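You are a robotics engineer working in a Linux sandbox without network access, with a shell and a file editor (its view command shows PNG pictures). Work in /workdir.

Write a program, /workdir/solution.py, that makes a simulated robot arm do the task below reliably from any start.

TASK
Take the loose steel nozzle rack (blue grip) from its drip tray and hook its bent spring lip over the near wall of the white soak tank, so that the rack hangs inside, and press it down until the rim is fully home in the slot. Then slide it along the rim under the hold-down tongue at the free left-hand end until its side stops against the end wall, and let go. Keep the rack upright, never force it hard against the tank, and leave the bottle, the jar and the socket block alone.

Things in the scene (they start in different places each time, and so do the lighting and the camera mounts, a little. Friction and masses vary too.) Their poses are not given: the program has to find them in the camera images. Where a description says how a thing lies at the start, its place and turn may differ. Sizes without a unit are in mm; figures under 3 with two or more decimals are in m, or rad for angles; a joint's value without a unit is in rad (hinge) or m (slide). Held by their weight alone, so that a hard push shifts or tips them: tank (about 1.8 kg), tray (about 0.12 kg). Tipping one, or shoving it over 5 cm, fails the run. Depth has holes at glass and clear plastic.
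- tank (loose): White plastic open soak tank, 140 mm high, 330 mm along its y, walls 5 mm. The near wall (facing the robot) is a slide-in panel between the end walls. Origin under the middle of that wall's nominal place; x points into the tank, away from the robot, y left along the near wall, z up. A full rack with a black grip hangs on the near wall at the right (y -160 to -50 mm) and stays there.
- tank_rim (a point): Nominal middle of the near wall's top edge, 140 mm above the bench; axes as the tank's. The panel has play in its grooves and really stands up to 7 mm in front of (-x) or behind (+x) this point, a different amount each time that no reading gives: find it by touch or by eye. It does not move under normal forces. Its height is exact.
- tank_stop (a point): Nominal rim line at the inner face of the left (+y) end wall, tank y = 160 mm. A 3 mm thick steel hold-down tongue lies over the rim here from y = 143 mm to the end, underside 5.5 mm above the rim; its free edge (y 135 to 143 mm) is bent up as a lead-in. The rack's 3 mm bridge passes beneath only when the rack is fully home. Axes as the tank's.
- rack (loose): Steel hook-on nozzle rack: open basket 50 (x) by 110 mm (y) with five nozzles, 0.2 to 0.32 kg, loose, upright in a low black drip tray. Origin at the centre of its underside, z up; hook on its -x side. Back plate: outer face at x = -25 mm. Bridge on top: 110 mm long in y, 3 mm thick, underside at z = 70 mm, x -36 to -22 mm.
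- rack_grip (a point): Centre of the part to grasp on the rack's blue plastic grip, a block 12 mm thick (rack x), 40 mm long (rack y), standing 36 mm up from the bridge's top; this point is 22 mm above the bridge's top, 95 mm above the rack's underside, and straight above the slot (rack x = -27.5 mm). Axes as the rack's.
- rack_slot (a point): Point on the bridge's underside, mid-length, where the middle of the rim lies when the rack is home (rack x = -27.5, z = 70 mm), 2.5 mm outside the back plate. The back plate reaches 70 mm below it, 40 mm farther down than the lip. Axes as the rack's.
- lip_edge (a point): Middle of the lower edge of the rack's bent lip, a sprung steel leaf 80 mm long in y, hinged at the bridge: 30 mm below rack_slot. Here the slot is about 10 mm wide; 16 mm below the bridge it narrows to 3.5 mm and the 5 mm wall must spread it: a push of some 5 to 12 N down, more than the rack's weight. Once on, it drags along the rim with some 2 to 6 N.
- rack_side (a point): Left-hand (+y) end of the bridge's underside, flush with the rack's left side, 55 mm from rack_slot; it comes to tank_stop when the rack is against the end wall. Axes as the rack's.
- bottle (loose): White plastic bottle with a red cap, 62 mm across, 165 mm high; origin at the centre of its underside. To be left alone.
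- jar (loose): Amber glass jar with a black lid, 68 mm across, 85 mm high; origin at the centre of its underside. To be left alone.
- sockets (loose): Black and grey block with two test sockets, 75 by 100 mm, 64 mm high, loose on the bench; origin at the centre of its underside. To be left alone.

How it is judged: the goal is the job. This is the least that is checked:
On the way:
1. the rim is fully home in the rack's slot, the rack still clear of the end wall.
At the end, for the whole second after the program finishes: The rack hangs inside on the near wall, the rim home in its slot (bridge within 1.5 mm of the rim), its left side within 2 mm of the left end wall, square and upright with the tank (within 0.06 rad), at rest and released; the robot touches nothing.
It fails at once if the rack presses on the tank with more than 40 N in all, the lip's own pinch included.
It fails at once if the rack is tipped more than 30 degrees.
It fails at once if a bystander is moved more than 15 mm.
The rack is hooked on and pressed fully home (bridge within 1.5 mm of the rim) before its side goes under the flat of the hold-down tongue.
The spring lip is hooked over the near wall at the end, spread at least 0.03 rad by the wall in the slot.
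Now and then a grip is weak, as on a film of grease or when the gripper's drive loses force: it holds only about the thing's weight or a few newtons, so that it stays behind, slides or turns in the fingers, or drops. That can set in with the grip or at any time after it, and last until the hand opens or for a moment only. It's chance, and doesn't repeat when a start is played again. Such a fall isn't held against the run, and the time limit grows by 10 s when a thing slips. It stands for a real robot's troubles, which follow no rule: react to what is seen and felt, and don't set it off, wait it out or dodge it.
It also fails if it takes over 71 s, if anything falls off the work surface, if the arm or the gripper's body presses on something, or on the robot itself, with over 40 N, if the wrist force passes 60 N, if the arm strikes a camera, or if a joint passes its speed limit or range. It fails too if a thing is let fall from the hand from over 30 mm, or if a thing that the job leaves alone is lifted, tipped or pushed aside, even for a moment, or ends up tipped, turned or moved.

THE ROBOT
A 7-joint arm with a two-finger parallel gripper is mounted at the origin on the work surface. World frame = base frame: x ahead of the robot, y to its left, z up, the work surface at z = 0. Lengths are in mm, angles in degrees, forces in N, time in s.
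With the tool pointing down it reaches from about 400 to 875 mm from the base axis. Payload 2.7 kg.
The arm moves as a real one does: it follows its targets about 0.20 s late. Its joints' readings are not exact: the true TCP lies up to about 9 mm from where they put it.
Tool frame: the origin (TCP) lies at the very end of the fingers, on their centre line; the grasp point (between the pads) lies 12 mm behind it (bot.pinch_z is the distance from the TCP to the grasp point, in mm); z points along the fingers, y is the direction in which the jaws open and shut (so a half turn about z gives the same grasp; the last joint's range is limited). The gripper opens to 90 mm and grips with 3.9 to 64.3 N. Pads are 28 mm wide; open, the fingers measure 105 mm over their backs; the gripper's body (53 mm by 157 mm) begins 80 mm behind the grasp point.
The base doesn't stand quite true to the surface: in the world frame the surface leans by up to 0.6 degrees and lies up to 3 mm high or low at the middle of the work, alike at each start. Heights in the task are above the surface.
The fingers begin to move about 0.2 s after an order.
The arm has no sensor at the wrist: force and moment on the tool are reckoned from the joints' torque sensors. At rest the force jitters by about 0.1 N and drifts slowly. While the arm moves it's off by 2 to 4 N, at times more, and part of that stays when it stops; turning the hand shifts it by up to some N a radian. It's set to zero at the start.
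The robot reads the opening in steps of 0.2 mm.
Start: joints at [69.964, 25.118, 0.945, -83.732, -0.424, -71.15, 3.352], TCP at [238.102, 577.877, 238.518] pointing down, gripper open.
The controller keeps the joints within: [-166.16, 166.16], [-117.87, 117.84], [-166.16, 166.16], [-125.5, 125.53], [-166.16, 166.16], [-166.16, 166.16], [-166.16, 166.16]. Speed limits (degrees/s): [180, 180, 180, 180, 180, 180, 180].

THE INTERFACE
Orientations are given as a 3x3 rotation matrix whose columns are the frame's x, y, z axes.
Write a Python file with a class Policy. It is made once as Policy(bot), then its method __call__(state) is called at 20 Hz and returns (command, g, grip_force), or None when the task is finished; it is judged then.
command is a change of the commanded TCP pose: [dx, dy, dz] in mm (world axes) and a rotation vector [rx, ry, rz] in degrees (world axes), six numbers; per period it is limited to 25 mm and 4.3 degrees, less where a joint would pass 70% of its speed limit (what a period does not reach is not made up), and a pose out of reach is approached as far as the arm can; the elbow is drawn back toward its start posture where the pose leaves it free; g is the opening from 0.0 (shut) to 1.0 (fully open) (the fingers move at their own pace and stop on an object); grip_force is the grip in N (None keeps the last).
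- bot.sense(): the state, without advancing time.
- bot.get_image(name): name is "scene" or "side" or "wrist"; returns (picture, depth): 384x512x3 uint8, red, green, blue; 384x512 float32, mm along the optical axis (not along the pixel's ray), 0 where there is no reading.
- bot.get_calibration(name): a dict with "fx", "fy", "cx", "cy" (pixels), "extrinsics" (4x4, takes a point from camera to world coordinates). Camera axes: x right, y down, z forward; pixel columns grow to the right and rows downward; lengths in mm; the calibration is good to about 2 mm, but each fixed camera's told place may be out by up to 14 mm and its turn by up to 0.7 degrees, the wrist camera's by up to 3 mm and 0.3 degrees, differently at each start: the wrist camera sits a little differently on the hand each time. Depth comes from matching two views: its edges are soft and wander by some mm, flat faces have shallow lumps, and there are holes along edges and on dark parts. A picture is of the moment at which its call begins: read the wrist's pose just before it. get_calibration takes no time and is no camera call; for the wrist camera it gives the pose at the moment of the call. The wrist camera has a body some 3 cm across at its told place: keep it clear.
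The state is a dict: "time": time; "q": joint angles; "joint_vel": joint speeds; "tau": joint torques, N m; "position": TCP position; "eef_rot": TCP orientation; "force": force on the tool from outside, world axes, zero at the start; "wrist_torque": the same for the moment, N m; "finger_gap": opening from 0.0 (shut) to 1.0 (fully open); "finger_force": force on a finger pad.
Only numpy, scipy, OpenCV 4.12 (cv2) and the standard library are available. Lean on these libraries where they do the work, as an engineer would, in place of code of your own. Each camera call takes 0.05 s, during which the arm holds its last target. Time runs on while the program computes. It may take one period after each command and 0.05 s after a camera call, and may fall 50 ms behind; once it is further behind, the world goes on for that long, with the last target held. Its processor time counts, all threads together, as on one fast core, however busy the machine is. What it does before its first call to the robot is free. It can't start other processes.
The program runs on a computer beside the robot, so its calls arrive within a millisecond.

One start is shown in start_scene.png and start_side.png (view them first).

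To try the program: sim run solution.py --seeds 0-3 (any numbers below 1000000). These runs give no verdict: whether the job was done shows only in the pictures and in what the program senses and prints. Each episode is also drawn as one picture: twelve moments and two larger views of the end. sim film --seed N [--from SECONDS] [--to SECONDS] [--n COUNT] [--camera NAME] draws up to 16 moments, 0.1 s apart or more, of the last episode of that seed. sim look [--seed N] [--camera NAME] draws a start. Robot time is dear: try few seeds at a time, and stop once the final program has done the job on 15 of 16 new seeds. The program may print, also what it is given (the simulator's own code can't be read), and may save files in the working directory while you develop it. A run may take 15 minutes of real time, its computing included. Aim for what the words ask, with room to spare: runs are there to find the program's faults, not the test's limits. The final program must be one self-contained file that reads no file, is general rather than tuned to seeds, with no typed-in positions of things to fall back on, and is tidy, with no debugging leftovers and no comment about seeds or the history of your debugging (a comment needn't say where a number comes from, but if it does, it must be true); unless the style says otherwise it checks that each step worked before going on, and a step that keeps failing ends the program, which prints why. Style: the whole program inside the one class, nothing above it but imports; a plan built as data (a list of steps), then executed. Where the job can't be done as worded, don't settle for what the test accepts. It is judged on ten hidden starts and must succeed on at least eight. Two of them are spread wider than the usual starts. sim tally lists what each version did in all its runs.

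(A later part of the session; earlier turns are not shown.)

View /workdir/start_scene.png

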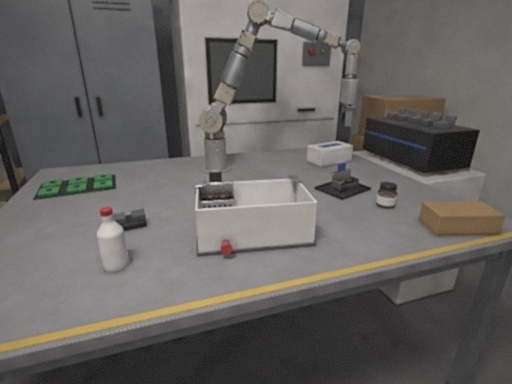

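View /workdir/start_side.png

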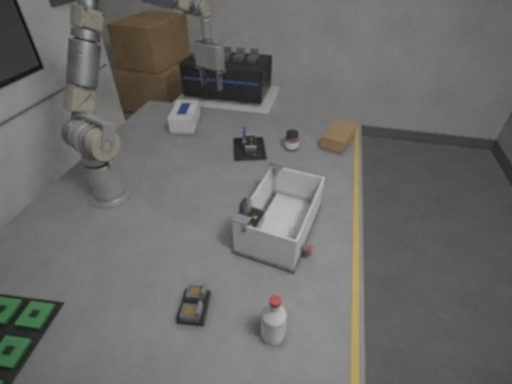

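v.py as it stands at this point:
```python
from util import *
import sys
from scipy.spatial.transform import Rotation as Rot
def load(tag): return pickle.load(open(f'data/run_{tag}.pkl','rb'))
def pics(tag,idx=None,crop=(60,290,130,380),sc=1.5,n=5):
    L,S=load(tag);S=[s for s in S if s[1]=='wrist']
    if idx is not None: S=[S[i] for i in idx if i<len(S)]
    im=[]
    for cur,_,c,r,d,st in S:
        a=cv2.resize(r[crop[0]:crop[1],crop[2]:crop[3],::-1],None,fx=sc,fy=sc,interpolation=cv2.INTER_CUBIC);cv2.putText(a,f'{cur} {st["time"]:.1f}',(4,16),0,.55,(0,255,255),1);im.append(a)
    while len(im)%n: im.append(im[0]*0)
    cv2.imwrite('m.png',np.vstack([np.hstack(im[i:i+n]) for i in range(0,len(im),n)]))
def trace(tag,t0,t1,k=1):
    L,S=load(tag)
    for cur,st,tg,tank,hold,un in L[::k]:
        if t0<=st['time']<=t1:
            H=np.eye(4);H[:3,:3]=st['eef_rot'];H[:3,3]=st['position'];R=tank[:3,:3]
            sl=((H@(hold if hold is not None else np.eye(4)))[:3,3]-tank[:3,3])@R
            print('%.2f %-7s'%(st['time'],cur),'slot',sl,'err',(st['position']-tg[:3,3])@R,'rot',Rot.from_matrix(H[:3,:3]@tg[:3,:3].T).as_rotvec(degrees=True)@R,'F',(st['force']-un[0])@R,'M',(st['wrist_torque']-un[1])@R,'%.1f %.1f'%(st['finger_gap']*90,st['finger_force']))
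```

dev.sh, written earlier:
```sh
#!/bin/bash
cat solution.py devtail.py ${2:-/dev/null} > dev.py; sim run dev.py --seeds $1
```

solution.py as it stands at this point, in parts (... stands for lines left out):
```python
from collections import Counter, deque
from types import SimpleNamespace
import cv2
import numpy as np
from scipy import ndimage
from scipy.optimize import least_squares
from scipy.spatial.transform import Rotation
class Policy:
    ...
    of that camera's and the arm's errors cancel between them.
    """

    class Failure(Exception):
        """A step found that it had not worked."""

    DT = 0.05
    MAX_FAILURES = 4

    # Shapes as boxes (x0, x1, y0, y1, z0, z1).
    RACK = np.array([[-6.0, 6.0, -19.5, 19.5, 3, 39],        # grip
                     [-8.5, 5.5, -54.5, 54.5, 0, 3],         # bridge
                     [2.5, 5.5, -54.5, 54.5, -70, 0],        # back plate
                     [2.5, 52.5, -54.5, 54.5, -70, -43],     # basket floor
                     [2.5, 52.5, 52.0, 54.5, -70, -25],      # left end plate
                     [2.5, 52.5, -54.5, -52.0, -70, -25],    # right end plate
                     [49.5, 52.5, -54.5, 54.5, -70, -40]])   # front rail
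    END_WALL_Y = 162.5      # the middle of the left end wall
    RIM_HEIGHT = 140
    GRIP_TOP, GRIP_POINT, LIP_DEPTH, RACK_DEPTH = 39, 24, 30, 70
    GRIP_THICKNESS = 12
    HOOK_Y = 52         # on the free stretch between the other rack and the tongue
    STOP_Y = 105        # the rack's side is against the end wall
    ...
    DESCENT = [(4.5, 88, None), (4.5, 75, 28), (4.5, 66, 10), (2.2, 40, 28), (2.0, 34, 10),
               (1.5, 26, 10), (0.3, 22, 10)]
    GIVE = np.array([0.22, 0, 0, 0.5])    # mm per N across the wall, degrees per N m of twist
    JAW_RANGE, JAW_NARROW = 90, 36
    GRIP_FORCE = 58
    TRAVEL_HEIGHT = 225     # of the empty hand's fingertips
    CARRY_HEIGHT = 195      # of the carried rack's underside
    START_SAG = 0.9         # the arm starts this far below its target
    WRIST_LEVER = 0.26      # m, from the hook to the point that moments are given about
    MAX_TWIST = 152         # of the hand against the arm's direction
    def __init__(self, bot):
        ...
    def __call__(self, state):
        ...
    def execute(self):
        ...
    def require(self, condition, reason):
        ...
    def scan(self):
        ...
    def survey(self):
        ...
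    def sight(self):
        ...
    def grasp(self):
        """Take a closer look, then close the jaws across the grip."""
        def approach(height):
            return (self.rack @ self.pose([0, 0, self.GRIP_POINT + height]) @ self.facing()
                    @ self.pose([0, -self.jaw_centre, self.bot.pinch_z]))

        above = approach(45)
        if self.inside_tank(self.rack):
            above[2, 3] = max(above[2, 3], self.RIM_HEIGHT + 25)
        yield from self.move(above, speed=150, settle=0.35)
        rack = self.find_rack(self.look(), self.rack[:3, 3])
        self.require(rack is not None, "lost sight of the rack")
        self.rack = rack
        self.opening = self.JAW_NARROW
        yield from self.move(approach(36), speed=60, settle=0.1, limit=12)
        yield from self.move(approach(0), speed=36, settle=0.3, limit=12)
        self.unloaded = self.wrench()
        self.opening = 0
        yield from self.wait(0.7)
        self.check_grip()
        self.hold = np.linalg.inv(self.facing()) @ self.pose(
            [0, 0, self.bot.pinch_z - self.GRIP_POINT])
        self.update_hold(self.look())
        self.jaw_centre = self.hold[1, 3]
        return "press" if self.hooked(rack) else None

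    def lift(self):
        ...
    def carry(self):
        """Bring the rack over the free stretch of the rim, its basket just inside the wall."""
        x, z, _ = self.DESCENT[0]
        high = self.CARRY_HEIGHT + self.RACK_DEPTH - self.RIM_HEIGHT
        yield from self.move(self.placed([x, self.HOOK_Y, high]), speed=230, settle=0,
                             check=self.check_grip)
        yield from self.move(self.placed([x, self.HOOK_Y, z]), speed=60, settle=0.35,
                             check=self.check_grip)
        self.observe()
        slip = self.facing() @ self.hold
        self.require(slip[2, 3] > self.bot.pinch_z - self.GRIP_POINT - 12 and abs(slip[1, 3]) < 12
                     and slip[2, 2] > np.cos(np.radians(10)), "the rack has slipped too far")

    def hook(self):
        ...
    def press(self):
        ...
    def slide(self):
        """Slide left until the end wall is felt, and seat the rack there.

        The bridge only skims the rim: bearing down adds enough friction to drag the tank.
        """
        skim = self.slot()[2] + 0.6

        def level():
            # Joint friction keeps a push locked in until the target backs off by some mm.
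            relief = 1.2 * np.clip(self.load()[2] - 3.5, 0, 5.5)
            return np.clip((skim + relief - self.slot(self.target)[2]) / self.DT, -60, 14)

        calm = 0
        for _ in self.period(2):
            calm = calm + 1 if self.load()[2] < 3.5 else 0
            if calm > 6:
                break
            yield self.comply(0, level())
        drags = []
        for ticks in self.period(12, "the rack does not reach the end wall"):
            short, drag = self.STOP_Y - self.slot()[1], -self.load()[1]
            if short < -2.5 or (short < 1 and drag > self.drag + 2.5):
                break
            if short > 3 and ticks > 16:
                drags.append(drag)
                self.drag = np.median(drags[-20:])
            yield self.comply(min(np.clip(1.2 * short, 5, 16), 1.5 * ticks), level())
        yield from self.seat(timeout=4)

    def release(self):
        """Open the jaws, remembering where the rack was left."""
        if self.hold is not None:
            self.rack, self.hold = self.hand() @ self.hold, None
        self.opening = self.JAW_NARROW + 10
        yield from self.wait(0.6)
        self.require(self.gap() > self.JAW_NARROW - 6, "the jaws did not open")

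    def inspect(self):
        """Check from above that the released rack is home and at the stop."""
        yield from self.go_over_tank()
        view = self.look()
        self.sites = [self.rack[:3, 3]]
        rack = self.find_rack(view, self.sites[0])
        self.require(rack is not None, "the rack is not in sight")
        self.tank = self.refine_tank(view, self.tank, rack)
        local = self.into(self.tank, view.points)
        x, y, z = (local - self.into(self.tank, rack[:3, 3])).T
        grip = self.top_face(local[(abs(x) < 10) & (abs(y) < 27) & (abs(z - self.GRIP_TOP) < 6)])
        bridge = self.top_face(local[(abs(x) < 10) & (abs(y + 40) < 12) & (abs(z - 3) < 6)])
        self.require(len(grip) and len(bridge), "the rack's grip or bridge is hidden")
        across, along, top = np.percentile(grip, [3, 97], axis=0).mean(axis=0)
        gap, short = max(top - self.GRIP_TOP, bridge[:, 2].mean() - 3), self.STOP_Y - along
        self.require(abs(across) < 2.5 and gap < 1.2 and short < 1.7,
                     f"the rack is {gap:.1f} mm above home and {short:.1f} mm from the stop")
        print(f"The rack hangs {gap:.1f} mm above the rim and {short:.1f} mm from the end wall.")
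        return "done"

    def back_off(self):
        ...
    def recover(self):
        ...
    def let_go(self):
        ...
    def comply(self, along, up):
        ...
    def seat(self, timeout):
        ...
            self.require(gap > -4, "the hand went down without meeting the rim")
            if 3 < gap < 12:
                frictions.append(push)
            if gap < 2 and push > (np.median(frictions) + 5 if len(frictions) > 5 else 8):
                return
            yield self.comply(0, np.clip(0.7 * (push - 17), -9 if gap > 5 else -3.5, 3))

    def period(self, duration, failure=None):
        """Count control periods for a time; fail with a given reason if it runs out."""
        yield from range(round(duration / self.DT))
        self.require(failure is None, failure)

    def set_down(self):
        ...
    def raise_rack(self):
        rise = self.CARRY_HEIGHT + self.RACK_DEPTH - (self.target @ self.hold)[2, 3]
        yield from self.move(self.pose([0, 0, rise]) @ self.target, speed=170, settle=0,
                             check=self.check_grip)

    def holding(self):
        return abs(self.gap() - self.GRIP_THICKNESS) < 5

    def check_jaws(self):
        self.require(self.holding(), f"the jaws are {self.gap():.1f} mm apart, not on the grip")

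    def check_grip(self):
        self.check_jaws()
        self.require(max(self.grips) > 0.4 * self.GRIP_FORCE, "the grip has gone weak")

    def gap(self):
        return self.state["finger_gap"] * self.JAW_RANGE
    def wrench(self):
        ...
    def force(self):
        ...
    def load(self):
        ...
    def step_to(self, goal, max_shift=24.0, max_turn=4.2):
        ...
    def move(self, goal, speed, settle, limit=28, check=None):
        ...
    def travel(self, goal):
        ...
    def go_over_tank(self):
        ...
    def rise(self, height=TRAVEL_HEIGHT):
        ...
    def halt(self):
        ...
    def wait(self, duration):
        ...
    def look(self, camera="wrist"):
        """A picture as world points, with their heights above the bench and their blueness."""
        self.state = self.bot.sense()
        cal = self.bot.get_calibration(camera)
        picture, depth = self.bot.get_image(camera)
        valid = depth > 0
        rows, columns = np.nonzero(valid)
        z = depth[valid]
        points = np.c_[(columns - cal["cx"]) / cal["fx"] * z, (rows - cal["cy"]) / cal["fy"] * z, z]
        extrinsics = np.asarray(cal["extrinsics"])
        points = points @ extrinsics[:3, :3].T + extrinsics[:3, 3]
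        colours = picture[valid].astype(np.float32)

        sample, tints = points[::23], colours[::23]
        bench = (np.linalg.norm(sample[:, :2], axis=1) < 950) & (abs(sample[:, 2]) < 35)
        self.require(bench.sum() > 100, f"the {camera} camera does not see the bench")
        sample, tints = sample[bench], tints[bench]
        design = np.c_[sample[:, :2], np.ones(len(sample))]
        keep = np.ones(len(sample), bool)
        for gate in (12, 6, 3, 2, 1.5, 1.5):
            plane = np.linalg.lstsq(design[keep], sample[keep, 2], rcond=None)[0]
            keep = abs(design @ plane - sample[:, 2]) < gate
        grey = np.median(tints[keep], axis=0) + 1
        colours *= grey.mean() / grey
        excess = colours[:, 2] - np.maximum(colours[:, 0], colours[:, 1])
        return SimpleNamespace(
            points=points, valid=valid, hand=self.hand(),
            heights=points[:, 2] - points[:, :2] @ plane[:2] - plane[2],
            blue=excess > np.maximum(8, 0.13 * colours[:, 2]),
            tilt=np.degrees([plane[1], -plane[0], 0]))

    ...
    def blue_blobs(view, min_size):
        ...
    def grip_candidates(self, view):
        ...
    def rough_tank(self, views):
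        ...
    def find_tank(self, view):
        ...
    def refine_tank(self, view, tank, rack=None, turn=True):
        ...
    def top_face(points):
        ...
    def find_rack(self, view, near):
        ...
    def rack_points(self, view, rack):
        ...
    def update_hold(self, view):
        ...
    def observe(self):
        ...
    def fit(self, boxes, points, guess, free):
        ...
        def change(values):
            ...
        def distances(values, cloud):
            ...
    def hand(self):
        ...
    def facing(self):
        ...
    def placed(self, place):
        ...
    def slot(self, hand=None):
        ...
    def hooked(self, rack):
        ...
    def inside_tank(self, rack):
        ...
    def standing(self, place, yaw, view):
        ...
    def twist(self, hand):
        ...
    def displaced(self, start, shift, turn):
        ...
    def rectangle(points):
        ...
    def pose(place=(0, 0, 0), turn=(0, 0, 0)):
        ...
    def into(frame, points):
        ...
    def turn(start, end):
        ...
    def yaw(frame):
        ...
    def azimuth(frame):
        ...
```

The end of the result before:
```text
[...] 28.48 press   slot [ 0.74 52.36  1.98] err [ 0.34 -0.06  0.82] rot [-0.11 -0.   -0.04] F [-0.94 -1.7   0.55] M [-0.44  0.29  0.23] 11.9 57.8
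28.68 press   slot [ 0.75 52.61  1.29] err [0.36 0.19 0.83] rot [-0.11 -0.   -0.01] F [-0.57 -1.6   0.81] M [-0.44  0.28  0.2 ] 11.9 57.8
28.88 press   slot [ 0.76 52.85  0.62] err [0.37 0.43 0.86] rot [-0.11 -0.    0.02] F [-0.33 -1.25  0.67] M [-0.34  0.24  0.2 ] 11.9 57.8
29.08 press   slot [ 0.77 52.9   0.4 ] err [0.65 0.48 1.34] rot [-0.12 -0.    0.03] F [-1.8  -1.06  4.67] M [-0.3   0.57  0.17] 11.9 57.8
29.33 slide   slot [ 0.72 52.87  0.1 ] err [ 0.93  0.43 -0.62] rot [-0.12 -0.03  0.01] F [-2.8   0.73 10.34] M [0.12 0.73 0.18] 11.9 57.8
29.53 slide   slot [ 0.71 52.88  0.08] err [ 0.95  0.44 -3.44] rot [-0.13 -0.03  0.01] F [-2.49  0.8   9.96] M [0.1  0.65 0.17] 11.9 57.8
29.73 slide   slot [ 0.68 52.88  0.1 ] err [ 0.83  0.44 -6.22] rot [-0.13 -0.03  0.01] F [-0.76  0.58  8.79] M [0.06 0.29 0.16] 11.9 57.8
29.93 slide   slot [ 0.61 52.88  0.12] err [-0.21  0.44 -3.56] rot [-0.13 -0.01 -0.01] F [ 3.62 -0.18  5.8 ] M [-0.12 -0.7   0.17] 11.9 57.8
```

```bash
cd /workdir; python3 -c "
from v import *
trace('576_-80',29.8,36.6,3);print();trace('576_-80',42,46.9,3)" | cut -c1-150
```

```text
29.83 slide   slot [ 0.64 52.87  0.11] err [ 0.24  0.44 -5.19] rot [-0.13 -0.02  0.  ] F [1.93 0.13 6.82] M [-0.05 -0.33  0.17] 11.9 57.8
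29.98 slide   slot [ 0.61 52.88  0.13] err [-0.27  0.45 -3.34] rot [-0.13 -0.01 -0.01] F [ 3.56 -0.24  5.76] M [-0.1  -0.69  0.16] 11.9 57.8
30.13 slide   slot [ 0.61 52.9   0.12] err [-0.33  0.47 -3.33] rot [-0.13 -0.01 -0.01] F [ 3.54 -0.25  5.77] M [-0.11 -0.69  0.18] 11.9 57.8
30.28 slide   slot [ 0.48 52.93 -0.  ] err [-0.3   0.5  -0.73] rot [-0.13  0.01 -0.02] F [ 3.12 -0.37  1.15] M [-0.07 -0.53  0.19] 11.9 41.1
30.43 slide   slot [ 0.5 52.9  0. ] err [-0.43  0.47 -0.72] rot [-0.13  0.01  0.01] F [ 3.25 -0.38  1.14] M [-0.07 -0.56  0.16] 11.9 39.3
30.58 slide   slot [ 0.49 52.91  0.04] err [-0.42  0.48 -0.68] rot [-0.13  0.02  0.02] F [ 3.28 -0.83 -3.4 ] M [-0.15 -0.55  0.15] 11.9 39.3
30.73 slide   slot [ 0.48 53.08  0.19] err [-0.5   0.19 -0.53] rot [-0.1   0.04  0.01] F [ 3.06 -0.89 -3.75] M [-0.18 -0.47  0.16] 11.9 39.3
30.88 slide   slot [ 0.51 53.21  0.41] err [-0.34 -0.81 -0.32] rot [-0.08  0.06 -0.02] F [ 2.21 -0.18 -3.94] M [-0.05 -0.3   0.17] 11.9 39.3
31.03 slide   slot [ 0.5  53.2   0.44] err [-0.31 -2.62 -0.28] rot [-0.08  0.06 -0.02] F [ 1.93 -0.08 -3.85] M [-0.03 -0.25  0.16] 11.9 39.3
31.18 slide   slot [ 0.52 54.11  0.49] err [-0.04 -4.06 -0.24] rot [-0.08  0.08 -0.13] F [ 1.08 -2.94 -0.22] M [-0.57  0.    0.24] 11.9 39.3
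31.33 slide   slot [ 0.56 56.28  0.44] err [ 0.43 -4.29 -0.29] rot [-0.08  0.1  -0.15] F [-1.85 -3.21 -0.18] M [-0.59  0.62  0.21] 11.9 39.3
31.48 slide   slot [ 0.76 58.47  0.45] err [ 0.42 -4.5  -0.28] rot [-0.07  0.11 -0.1 ] F [-0.06 -4.84 -1.3 ] M [-1.05  0.18 -0.07] 11.9 58.0
31.63 slide   slot [ 0.9  60.91  0.42] err [ 0.82 -4.46 -0.31] rot [-0.06  0.13 -0.07] F [-2.18 -5.14  0.34] M [-1.06  0.61 -0.16] 11.9 58.0
31.78 slide   slot [ 1.13 63.56  0.4 ] err [ 1.44 -4.21 -0.33] rot [-0.05  0.13 -0.16] F [-2.2  -5.77  0.68] M [-1.11  0.59 -0.2 ] 11.9 58.0
31.93 slide   slot [ 1.22 65.94  0.38] err [ 1.63 -4.24 -0.35] rot [-0.04  0.15 -0.18] F [-3.74 -5.49  1.43] M [-1.05  0.99 -0.15] 11.9 58.0
32.08 slide   slot [ 1.19 67.85  0.35] err [ 1.7  -4.72 -1.76] rot [-0.08  0.16 -0.22] F [-3.13 -5.91  3.56] M [-1.18  0.84 -0.14] 11.9 58.0
32.23 slide   slot [ 1.15 70.38  0.39] err [ 1.1  -4.6  -0.33] rot [-0.07  0.16 -0.22] F [-0.22 -5.05 -0.68] M [-1.08  0.2  -0.12] 11.9 58.0
32.38 slide   slot [ 1.17 72.61  0.34] err [ 1.39 -4.77 -0.39] rot [-0.06  0.18 -0.23] F [-2.58 -6.22  1.98] M [-1.22  0.54 -0.13] 11.9 58.0
32.53 slide   slot [ 1.14 74.64  0.35] err [ 1.43 -5.13 -0.37] rot [-0.1   0.18 -0.22] F [-2.04 -6.3   0.59] M [-1.19  0.29 -0.14] 11.9 58.0
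32.68 slide   slot [ 1.13 77.07  0.37] err [ 0.99 -5.1  -0.36] rot [-0.09  0.19 -0.22] F [-0.71 -6.69  0.2 ] M [-1.28  0.04 -0.16] 11.9 58.0
32.83 slide   slot [ 1.15 79.42  0.32] err [ 1.29 -5.15 -0.41] rot [-0.08  0.2  -0.28] F [-1.76 -6.56  2.24] M [-1.28  0.34 -0.07] 11.9 58.0
32.98 slide   slot [ 1.14 81.52  0.35] err [ 1.23 -5.44 -0.38] rot [-0.11  0.21 -0.28] F [ 0.13 -5.97  0.97] M [-1.22  0.   -0.06] 11.9 58.0
33.13 slide   slot [ 1.14 83.91  0.34] err [ 1.13 -5.46 -0.39] rot [-0.11  0.19 -0.28] F [-0.29 -5.04  2.01] M [-1.22  0.09 -0.07] 11.9 58.0
33.28 slide   slot [ 1.13 86.28  0.32] err [ 1.14 -5.48 -0.41] rot [-0.1   0.2  -0.31] F [ 0.11 -4.86  1.12] M [-1.18  0.08 -0.04] 11.9 58.0
33.43 slide   slot [ 1.12 88.66  0.32] err [ 1.07 -5.51 -0.41] rot [-0.09  0.2  -0.31] F [ 0.11 -6.11  0.67] M [-1.24  0.03 -0.03] 11.9 58.0
33.58 slide   slot [ 1.13 90.79  0.34] err [ 1.08 -5.78 -0.39] rot [-0.12  0.21 -0.3 ] F [-0.07 -6.24  0.16] M [-1.25  0.02 -0.05] 11.9 58.0
33.73 slide   slot [ 1.13 93.06  0.33] err [ 1.06 -5.78 -0.39] rot [-0.13  0.22 -0.3 ] F [ 0.02 -5.13 -0.67] M [-1.14 -0.02 -0.05] 11.9 58.0
33.88 slide   slot [ 1.13 95.39  0.31] err [ 1.18 -5.32 -0.42] rot [-0.13  0.21 -0.32] F [-0.55 -5.09 -0.02] M [-1.13  0.12 -0.02] 11.9 58.0
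34.03 slide   slot [ 1.14 97.5   0.32] err [ 1.16 -4.68 -0.41] rot [-0.12  0.2  -0.31] F [-0.63 -5.12 -0.57] M [-1.11  0.09 -0.04] 11.9 58.0
34.18 slide   slot [ 1.12 99.29  0.28] err [ 1.11 -4.03 -0.45] rot [-0.12  0.2  -0.33] F [ 0.33 -4.85 -0.02] M [-1.12  0.04 -0.  ] 11.9 58.0
34.33 slide   slot [  1.12 100.71   0.27] err [ 1.11 -3.47 -0.45] rot [-0.11  0.21 -0.31] F [ 0.63 -4.67  0.02] M [-1.11  0.03 -0.02] 11.9 58.0
34.48 slide   slot [  1.14 101.83   0.29] err [ 1.14 -3.09 -0.44] rot [-0.11  0.21 -0.29] F [ 0.42 -4.3  -0.09] M [-1.08  0.05 -0.04] 11.9 58.0
34.63 slide   slot [  1.13 102.82   0.27] err [ 1.14 -2.85 -0.46] rot [-0.11  0.21 -0.29] F [ 0.59 -4.62 -0.42] M [-1.07  0.05 -0.03] 11.9 58.0
34.78 slide   slot [  1.12 103.74   0.25] err [ 1.13 -2.68 -0.48] rot [-0.11  0.21 -0.28] F [ 0.71 -4.59 -0.27] M [-1.08  0.04 -0.03] 11.9 58.0
34.93 slide   slot [  1.12 104.58   0.25] err [ 1.15 -2.6  -0.48] rot [-0.1   0.21 -0.26] F [ 0.78 -4.89 -0.08] M [-1.09  0.06 -0.04] 11.9 58.0
35.08 slide   slot [  1.13 105.47   0.24] err [ 1.21 -2.45 -0.48] rot [-0.1   0.22 -0.24] F [ 0.2  -4.96 -0.19] M [-1.09  0.12 -0.07] 11.9 58.0
35.23 slide   slot [  1.13 106.35   0.24] err [ 1.23 -2.33 -0.48] rot [-0.1   0.22 -0.23] F [ 0.08 -5.15  0.13] M [-1.12  0.12 -0.07] 11.9 58.0
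35.38 slide   slot [  1.13 107.22   0.23] err [ 1.28 -2.2  -0.49] rot [-0.1   0.22 -0.21] F [-0.36 -5.17  0.62] M [-1.12  0.17 -0.08] 11.9 58.0
35.53 slide   slot [  1.15 108.13   0.24] err [ 1.34 -1.3   0.03] rot [-0.09  0.22 -0.19] F [-0.59 -5.09  0.97] M [-1.13  0.19 -0.09] 11.9 58.0
35.68 slide   slot [  1.14 108.62   0.23] err [ 1.34 -0.8   0.56] rot [-0.09  0.22 -0.18] F [-0.02 -5.49  1.15] M [-1.19  0.17 -0.12] 11.9 58.0
35.83 slide   slot [  1.14 108.83   0.16] err [ 1.49 -0.59  1.01] rot [-0.1   0.21 -0.16] F [-0.86 -6.09  6.2 ] M [-1.25  0.37 -0.11] 11.9 58.0
35.98 slide   slot [  1.15 108.86   0.16] err [ 1.74 -0.56  1.53] rot [-0.1   0.2  -0.14] F [-2.05 -6.76  6.84] M [-1.39  0.62 -0.13] 11.9 58.0
36.13 release slot [  1.44 108.92  12.2 ] err [ 1.75 -0.55  1.52] rot [-0.1   0.18 -0.13] F [-2.51 -7.56  9.66] M [-1.54  0.68 -0.11] 11.9 58.0
36.28 release slot [  2.25 109.68  11.87] err [2.55 0.21 1.19] rot [-0.07 -0.01 -0.09] F [ 0.53  0.06 -1.05] M [ 0.02 -0.05 -0.  ] 14.4 0.0
36.43 release slot [  0.58 110.82  10.42] err [ 0.89  1.36 -0.27] rot [-0.07  0.12  0.03] F [-0.26  1.31  0.08] M [ 0.09 -0.   -0.02] 30.7 0.0
36.58 release slot [  0.01 110.84   9.74] err [ 0.32  1.37 -0.94] rot [-0.08  0.14  0.03] F [0.12 1.01 0.02] M [ 0.07 -0.    0.01] 44.6 0.0

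42.03 grasp   slot [  0.56 102.78  12.31] err [ 0.11  0.85 -0.12] rot [-0.08  0.01  0.06] F [-2.01 -0.31  4.75] M [-0.07  0.57  0.08] 11.9 57.8
42.23 press   slot [  0.62 101.78   0.26] err [0.49 0.81 0.41] rot [-0.05  0.01 -0.07] F [-1.34  1.96  4.41] M [0.43 0.41 0.17] 11.9 57.8
42.38 press   slot [  0.61 101.8    0.27] err [0.4  0.83 0.94] rot [-0.07  0.01 -0.03] F [-0.55  1.48  3.19] M [0.32 0.25 0.13] 11.9 57.8
42.53 press   slot [  0.6  101.78   0.24] err [0.59 0.81 1.44] rot [-0.07  0.   -0.  ] F [-1.34  2.2   4.78] M [0.44 0.46 0.12] 11.9 57.8
42.73 slide   slot [  1.03 101.87   0.08] err [0.91 0.83 0.17] rot [-0.07 -0.02  0.02] F [-3.34  2.21 11.91] M [0.42 0.83 0.08] 11.9 57.8
42.88 slide   slot [  1.02 101.88   0.07] err [ 1.02  0.84 -1.94] rot [-0.07 -0.02  0.02] F [-3.25  1.7  11.91] M [0.37 0.81 0.06] 11.9 57.8
43.03 slide   slot [  1.02 101.86   0.08] err [ 1.05  0.81 -4.03] rot [-0.07 -0.02  0.01] F [-3.02  3.54 11.39] M [0.76 0.74 0.1 ] 11.9 57.8
43.18 slide   slot [  1.   101.86   0.09] err [ 0.93  0.82 -6.12] rot [-0.08 -0.03 -0.01] F [-1.86  2.96 10.28] M [0.61 0.53 0.1 ] 11.9 57.8
43.33 slide   slot [  0.93 101.87   0.11] err [ 0.01  0.82 -5.42] rot [-0.08 -0.    0.  ] F [2.86 2.42 6.97] M [ 0.52 -0.58  0.09] 11.9 57.8
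43.48 slide   slot [  0.73 101.81   0.15] err [-0.64  0.77 -0.56] rot [-0.09  0.05 -0.02] F [ 4.8   0.82 -0.4 ] M [ 0.17 -0.92  0.13] 11.9 57.8
43.63 slide   slot [  0.35 101.73   0.16] err [-1.09  0.69 -0.55] rot [-0.1   0.11 -0.02] F [ 4.39 -0.07 -0.25] M [-0.03 -0.89  0.14] 11.9 57.8
43.78 slide   slot [  0.39 101.75   0.2 ] err [-0.87  0.71 -0.51] rot [-0.1   0.11  0.01] F [ 3.01 -0.17 -2.61] M [-0.08 -0.53  0.11] 11.9 57.8
43.93 slide   slot [  0.37 101.74   0.17] err [-0.9   0.25 -0.54] rot [-0.1   0.12  0.02] F [ 2.94 -0.07 -2.61] M [-0.08 -0.54  0.09] 11.9 57.8
44.08 slide   slot [  0.41 101.75   0.21] err [-0.63 -0.49 -0.51] rot [-0.09  0.12  0.02] F [ 1.64 -0.37 -4.53] M [-0.13 -0.25  0.08] 11.9 57.8
44.23 slide   slot [  0.41 101.75   0.21] err [-0.63 -1.24 -0.5 ] rot [-0.09  0.12  0.02] F [ 1.55 -0.28 -4.53] M [-0.08 -0.22  0.09] 11.9 57.8
44.38 slide   slot [  0.43 101.77   0.25] err [-0.4  -1.97 -0.46] rot [-0.09  0.12 -0.11] F [ 0.1  -0.31 -5.38] M [-0.13  0.12  0.17] 11.9 57.8
44.53 slide   slot [  0.49 102.2    0.28] err [-0.34 -2.29 -0.43] rot [-0.1   0.11 -0.15] F [ 0.69 -3.13 -4.68] M [-0.78 -0.07  0.12] 11.9 57.8
44.68 slide   slot [  0.54 103.23   0.32] err [-0.41 -2.01 -0.39] rot [-0.1   0.11 -0.07] F [ 0.6  -3.75 -4.87] M [-0.91 -0.06 -0.09] 11.9 57.8
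44.83 slide   slot [  0.61 104.46   0.43] err [ 0.18 -1.53 -0.28] rot [-0.09  0.11 -0.05] F [-1.56 -3.29 -2.63] M [-0.89  0.47 -0.1 ] 11.9 57.8
44.98 slide   slot [  0.59 105.65   0.41] err [ 0.24 -1.09 -0.3 ] rot [-0.09  0.11 -0.03] F [-2.13 -3.52 -2.72] M [-0.89  0.51 -0.13] 11.9 57.8
45.13 slide   slot [  0.59 106.54   0.42] err [ 0.26 -0.95 -0.29] rot [-0.09  0.11 -0.03] F [-1.98 -4.57 -3.43] M [-1.06  0.44 -0.12] 11.9 57.8
45.28 slide   slot [  0.69 107.28   0.43] err [-0.08 -0.96 -0.28] rot [-0.08  0.09 -0.02] F [ 0.41 -4.13 -5.06] M [-0.98 -0.06 -0.24] 11.9 57.8
45.43 slide   slot [  0.68 108.     0.41] err [-0.11 -0.24  0.22] rot [-0.08  0.1   0.  ] F [ 0.29 -3.62 -4.9 ] M [-0.95 -0.04 -0.3 ] 11.9 57.8
45.58 slide   slot [  0.7  108.19   0.43] err [ 0.19 -0.04  0.77] rot [-0.12  0.09  0.03] F [-1.08 -4.03 -4.49] M [-0.96  0.26 -0.31] 11.9 57.8
45.73 slide   slot [  0.91 108.45   0.42] err [0.83 0.21 1.28] rot [-0.12  0.06  0.04] F [-3.39 -2.94 -3.18] M [-0.77  0.78 -0.34] 11.9 57.8
45.88 slide   slot [  1.34 108.85   0.42] err [1.62 0.61 1.81] rot [-0.11 -0.02  0.08] F [-4.34 -1.82 -2.33] M [-0.59  1.09 -0.37] 11.9 57.8
46.03 slide   slot [  1.49 108.96   0.15] err [1.91 0.72 2.06] rot [-0.11 -0.09  0.11] F [-5.26 -3.12  3.56] M [-0.69  1.16 -0.44] 11.9 57.8
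46.18 slide   slot [  1.52 108.93   0.12] err [2.23 0.69 2.55] rot [-0.11 -0.1   0.08] F [-6.28 -1.39  7.  ] M [-0.28  1.35 -0.36] 11.9 57.8
46.33 release slot [  1.48 109.81  12.07] err [2.32 0.68 2.68] rot [-0.12 -0.13  0.06] F [-7.15 -1.4  10.97] M [-0.25  1.54 -0.34] 11.9 57.8
46.48 release slot [  1.49 109.84  12.08] err [2.33 0.71 2.69] rot [-0.13 -0.18  0.07] F [-6.39 -1.69  9.81] M [-0.31  1.46 -0.34] 11.9 57.8
46.63 release slot [  2.74 110.37  11.45] err [3.58 1.24 2.06] rot [-0.11 -0.45  0.11] F [-0.65 -0.15 -0.85] M [ 0.02  0.04 -0.03] 25.0 0.0
46.78 release slot [  1.45 110.27  10.6 ] err [2.29 1.14 1.21] rot [-0.12 -0.32  0.11] F [-0.21 -0.22 -0.25] M [-0.02  0.01 -0.02] 42.2 0.0
```

```bash
cd /workdir; python3 - <<'E'
exec(open('ed.py').read())
cut('        drags = []\n        for ticks','    def release','''        for _ in range(2):
            yield from self.run_to_stop(level)
            expected = self.slot()[1]
            self.update_hold(self.look())
            if self.slot()[1] > expected - 1:
                break
        else:
            raise self.Failure("the fingers slip along the grip")
        yield from self.seat(timeout=4)

''')
rep('''    def period(self''','''    def run_to_stop(self, level):
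        """Move left until the drag rises at the end wall, or its place is just passed."""
        drags = []
        for ticks in self.period(12, "the rack does not reach the end wall"):
            short, drag = self.STOP_Y - self.slot()[1], -self.load()[1]
            if short < -2.5 or (short < 1 and drag > self.drag + 2.5):
                return
            if short > 3 and ticks > 16:
                drags.append(drag)
                self.drag = np.median(drags[-20:])
            yield self.comply(min(np.clip(1.2 * short, 5, 16), 1.5 * ticks), level())

    def period(self''')
cut('    def check_grip','    def gap','''    def check_grip(self, share=0.85):
        self.check_jaws()
        self.require(max(self.grips) > share * self.GRIP_FORCE, "the grip has gone weak")

    def check_carrying(self):
        """In the air, a grip that keeps the rack square is better used than given up."""
        self.check_grip(share=0.25)

''')
rep('''speed=230, settle=0,
                             check=self.check_grip)''','''speed=230, settle=0,
                             check=self.check_carrying)''')
rep('''speed=60, settle=0.35,
                             check=self.check_grip)''','''speed=60, settle=0.35,
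                             check=self.check_carrying)''')
rep('''speed=170, settle=0,
                             check=self.check_grip)''','''speed=170, settle=0,
                             check=self.check_carrying)''')
rep('''        yield from self.wait(0.7)
        self.check_grip()
''','''        yield from self.wait(0.7)
        self.check_jaws()
''')
rep('''        self.jaw_centre = self.hold[1, 3]
''','''        self.jaw_centre = self.hold[1, 3]
        self.check_grip()
''')
rep('''        self.require(bench.sum() > 100,''','''        if self.tank is not None:       # the tank's floor is level too, but higher
            x, y, _ = self.into(self.tank, sample).T
            floor = bench & (abs(x - 90) < 115) & (abs(y) < 185)
            bench = floor if floor.sum() > 0.8 * bench.sum() else bench & ~floor
        self.require(bench.sum() > 100,''')
rep('MAX_FAILURES = 4','MAX_FAILURES = 5')
rep('short < 1.7','short < 1.4')
save()
E
./dev.sh 4-7
```

```text
seed 4: ran (34.8 s, 0.15 s of it while the program computed)
  peaks (forces smoothed over 0.04 s; joint_speed as a share of its limit): {'wrist_N': 12.91, 'joint_speed': 0.4}
  printed:
      [0.1] scan tank [487.79 111.11 140.     0.     0.   -11.78] side -1 sites [[446.0, -260.0, 100.0], [52.0, 606.0, 106.0]]
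      tag 487_111
      [3.8] survey tank [497.06 111.8  138.02   0.29   0.62 -11.75] side -1 sites [[446.0, -260.0, 100.0], [52.0, 606.0, 106.0]]
      [6.2] sight rack [ 451.68 -249.4    70.67    0.59    0.29   26.5 ]
      [9.9] grasp hold [ -0.65  -0.51 -12.23   0.03  -0.    -0.  ] slot [  30.57 -364.56  -65.8 ] load [-2.28  1.32  7.54  0.03] gap 11.9 ff 58
      [11.8] lift hold [ -0.53  -0.47 -12.22  -0.02   0.     0.  ] slot [  29.46 -363.96  112.12] load [ 0.55  0.98 -3.08 -0.1 ] gap 11.9 ff 58
      [14.7] carry hold [ -0.37  -0.68 -17.27  -0.35   0.     0.  ] slot [ 5.57 52.03 83.6 ] load [ 0.52  1.37 -2.69 -0.13] gap 11.9 ff 58
      [19.5] hook hold [ -0.37  -0.68 -17.27  -0.35   0.     0.  ] slot [ 1.28 52.4  23.65] load [ 0.71  0.25  0.11 -0.06] gap 11.9 ff 58
      [23.1] press hold [ -0.47  -0.7  -17.19  -0.13   0.     0.  ] slot [ 0.72 52.34  0.27] load [-0.22  1.31 11.02 -0.08] gap 11.9 ff 58
      [31.4] slide hold [ -0.42  -0.77 -17.28  -0.32  -0.     0.  ] slot [  0.94 108.6    0.06] load [-0.14 -5.84  8.24 -0.22] gap 11.9 ff 58
      [32.0] release
    The rack hangs 0.4 mm above the rim and -0.5 mm from the end wall.
      [33.4] inspect rel [  0.17 105.82   0.19   0.01   0.04   0.32] tank [497.35 115.13 138.03   0.28   0.62 -12.33]
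seed 5: ran (33.25 s, 0.05 s of it while the program computed)
  peaks (forces smoothed over 0.04 s; joint_speed as a share of its limit): {'wrist_N': 16.79, 'joint_speed': 0.25}
  printed:
      [0.1] scan tank [520.18 -34.92 140.     0.     0.    -7.1 ] side -1 sites [[490.0, -484.0, 104.0], [58.0, 607.0, 110.0]]
      tag 520_-34
      [3.8] survey tank [517.97 -35.61 138.23   0.29   0.64  -6.24] side -1 sites [[490.0, -484.0, 104.0], [58.0, 607.0, 110.0]]
      [6.5] sight rack [ 494.39 -472.98   69.56    0.43    0.44   -8.83]
      [10.1] grasp hold [ -1.28  -0.69 -11.29  -0.05  -0.     0.  ] slot [  23.23 -438.48  -66.57] load [-2.97  2.84 11.8  -0.01] gap 11.9 ff 58
      [11.9] lift hold [ -1.28  -0.72 -11.19  -0.     0.     0.  ] slot [  21.61 -438.26  112.99] load [-3.66 -1.75 -5.21  0.08] gap 11.9 ff 58
      [15.1] carry hold [ -1.3   -0.76 -11.09  -0.     0.     0.  ] slot [ 4.73 52.17 88.71] load [-2.49 -0.9  -1.97  0.09] gap 11.9 ff 58
      [19.4] hook hold [ -1.3   -0.76 -11.09  -0.     0.     0.  ] slot [ 0.93 52.37 23.48] load [-0.02  0.65  0.49  0.1 ] gap 11.9 ff 58
      [22.9] press hold [ -1.08  -0.71 -11.17   0.02   0.     0.  ] slot [ 0.7  52.37  0.09] load [-2.03  1.08 11.18  0.02] gap 11.9 ff 58
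      [29.9] slide hold [ -1.08  -0.83 -11.12  -0.14   0.     0.  ] slot [  0.39 108.73   0.11] load [ 0.05 -6.32  8.64 -0.28] gap 11.9 ff 58
      [30.4] release
    The rack hangs 0.4 mm above the rim and -0.4 mm from the end wall.
      [31.9] inspect rel [  0.31 106.12   0.29   0.02   0.06  -0.02] tank [517.52 -32.15 138.08   0.28   0.64  -6.81]
seed 6: ran (30.39 s, 0.14 s of it while the program computed)
  peaks (forces smoothed over 0.04 s; joint_speed as a share of its limit): {'wrist_N': 12.28, 'joint_speed': 0.34}
  printed:
      [0.1] scan tank [504.47  12.6  140.     0.     0.    -4.29] side 1 sites [[366.0, 292.0, 100.0], [73.0, 628.0, 95.0]]
      tag 504_12
      [2.9] survey tank [514.86   5.04 140.83   0.31   0.65  -3.3 ] side 1 sites [[366.0, 292.0, 100.0], [73.0, 628.0, 95.0]]
      [4.5] sight rack [356.3  302.17  76.08   0.34   0.67  25.95]
      [8.1] grasp hold [  1.54   0.18 -11.73   0.     0.     0.  ] slot [-173.84  288.1   -67.59] load [1.2  1.16 0.4  0.13] gap 11.9 ff 58
      [9.9] lift hold [  1.52   0.12 -11.66   0.04   0.     0.  ] slot [-175.91  291.68  102.85] load [-1.5   0.57 -3.66  0.13] gap 11.9 ff 58
      [12.2] carry hold [  1.33   0.08 -11.69   0.05   0.     0.  ] slot [ 3.28 53.4  87.72] load [-0.54 -0.08 -3.22 -0.27] gap 11.9 ff 58
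      [16.5] hook hold [  1.33   0.08 -11.69   0.05   0.     0.  ] slot [ 0.76 52.38 23.46] load [-0.2  -0.68  1.1  -0.11] gap 11.9 ff 58
      [19.9] press hold [  1.4    0.19 -11.64   0.07   0.     0.  ] slot [-0.54 53.05  0.07] load [-2.86  0.06 10.4  -0.13] gap 11.9 ff 58
      [26.9] slide hold [  1.58  -0.13 -11.62  -0.25   0.     0.  ] slot [ -0.5  108.4    0.01] load [ 1.49 -6.49  9.4  -0.33] gap 11.9 ff 58
      [27.5] release
    The rack hangs 0.4 mm above the rim and -0.2 mm from the end wall.
      [29.0] inspect rel [  0.04 104.83   0.29   0.     0.01   0.13] tank [514.32   8.4  140.73   0.3    0.66  -3.99]
seed 7: ran (31.19 s, 0.14 s of it while the program computed)
  peaks (forces smoothed over 0.04 s; joint_speed as a share of its limit): {'wrist_N': 13.94, 'joint_speed': 0.33}
  printed:
      [0.1] scan tank [480.39 -65.18 140.     0.     0.    -9.  ] side 1 sites [[430.0, 301.0, 96.0], [51.0, 613.0, 102.0]]
      tag 480_-65
      [3.1] survey tank [492.28 -73.27 141.02   0.21   0.49  -7.47] side 1 sites [[430.0, 301.0, 96.0], [51.0, 613.0, 102.0]]
      [5.0] sight rack [431.73 302.65  76.08   0.03   0.6  -11.78]
      [8.6] grasp hold [ -0.17   0.44 -12.41  -0.02  -0.     0.  ] slot [-108.09  364.97  -67.21] load [ 0.47 -0.77 -2.51  0.02] gap 11.9 ff 58
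      [10.4] lift hold [ -0.25   0.57 -12.45  -0.15  -0.     0.  ] slot [-109.5   366.63  104.35] load [-0.15 -0.59 -4.9   0.06] gap 11.9 ff 58
      [12.9] carry hold [ -0.24   0.5  -12.41  -0.12  -0.    -0.  ] slot [ 4.05 52.58 87.9 ] load [ 0.16  0.3  -3.54 -0.06] gap 11.9 ff 58
      [17.2] hook hold [ -0.24   0.5  -12.41  -0.12  -0.    -0.  ] slot [ 0.93 52.42 23.5 ] load [ 0.21 -0.23 -0.26  0.01] gap 11.9 ff 58
      [20.8] press hold [ -0.33   0.34 -12.43   0.02  -0.    -0.  ] slot [-0.71 52.6   0.08] load [-3.04 -0.27 10.08 -0.17] gap 11.9 ff 58
      [27.7] slide hold [ -0.07   0.39 -12.46  -0.18  -0.    -0.  ] slot [ -0.9  108.87   0.  ] load [ 1.35 -6.47  9.03 -0.34] gap 11.9 ff 58
      [28.3] release
    The rack hangs 0.3 mm above the rim and -0.7 mm from the end wall.
      [29.8] inspect rel [  0.16 105.79   0.3    0.02   0.02  -0.05] tank [492.05 -70.04 140.96   0.21   0.49  -7.9 ]
seed 4 drawn, picture: /workdir/pics/film_22_4.png
seed 5 drawn, picture: /workdir/pics/film_22_5.png
seed 6 drawn, picture: /workdir/pics/film_22_6.png
seed 7 drawn, picture: /workdir/pics/film_22_7.png
4 run
```

View /workdir/pics/film_22_4.png

```bash
cd /workdir; cat > st.py <<'E'
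from v import *
import os,itertools
fs=sorted(glob.glob('data/run_*'),key=os.path.getmtime)[-int(sys.argv[1]):]
for f in fs:
    L,S=pickle.load(open(f,'rb'));o=[];weak=[]
    for cur,st,tg,tank,hold,un in L:
        if hold is None: continue
        H=np.eye(4);H[:3,:3]=st['eef_rot'];H[:3,3]=st['position'];R=tank[:3,:3]
        sl=((H@hold)[:3,3]-tank[:3,3])@R;F=(st['force']-un[0])@R;M=(st['wrist_torque']-un[1])@R
        o.append((cur,st['time'],*sl,F[2],-M[0]/.26,-M[1]/.26))
        if st['finger_force']<52 and cur not in('release',): weak.append((round(st['time'],1),int(st['finger_force'])))
    g=lambda n:np.array([r[1:] for r in o if r[0]==n])
    s=g('slide');p=g('press');h=g('hook')
    if len(s):
        t=s[(s[:,2]>80)&(s[:,2]<102)]
        if len(t): print(f[9:-4],'| hook x at lip %.1f..%.1f'%tuple(np.percentile(h[abs(h[:,3]-30)<3,1],[0,100])) if len(h) else '','| press Fz %.1f Fx %.1f'%(p[:,4].max(),abs(p[:,6]).max()),'| slide zmax %.1f, under tongue %.1f..%.1f Fz %.1f drag %.1f Fx %.1f'%(s[:,3].max(),t[:,3].min(),t[:,3].max(),s[:,4].max(),np.median(t[:,5]),abs(s[:,6]).max()),'weak',weak[:2],weak[-1:],len(weak))
    else: print(f,'weak',weak[:2],weak[-1:],len(weak))
E
python3 st.py 4
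```

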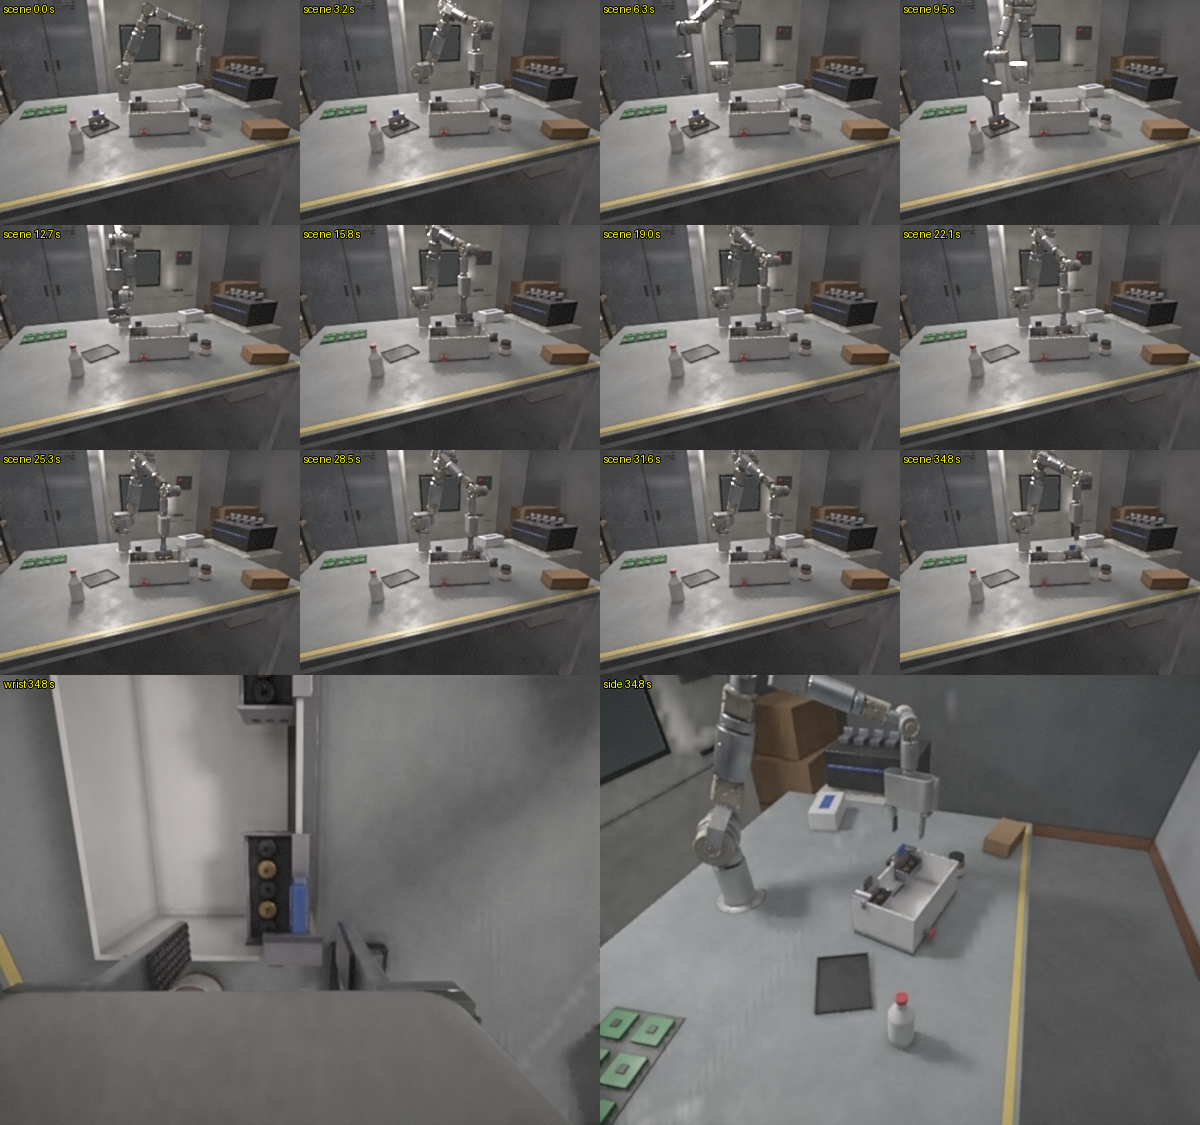

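```text
480_-65 | hook x at lip 1.8..2.1 | press Fz 9.7 Fx 4.2 | slide zmax 2.1, under tongue 0.8..2.1 Fz 14.9 drag 3.2 Fx 4.5 weak [] [] 0
520_-34 | hook x at lip 1.8..2.1 | press Fz 10.6 Fx 2.2 | slide zmax 1.7, under tongue 0.6..0.8 Fz 13.8 drag 3.8 Fx 5.8 weak [] [] 0
504_12 | hook x at lip 1.8..2.1 | press Fz 9.0 Fx 5.0 | slide zmax 2.1, under tongue 0.5..1.1 Fz 13.5 drag 4.8 Fx 4.6 weak [] [] 0
487_111 | hook x at lip 1.7..2.1 | press Fz 11.1 Fx 1.8 | slide zmax 1.0, under tongue 0.9..1.0 Fz 15.4 drag 3.6 Fx 4.5 weak [(11.0, 36), (11.1, 24)] [(11.1, 23)] 3
```

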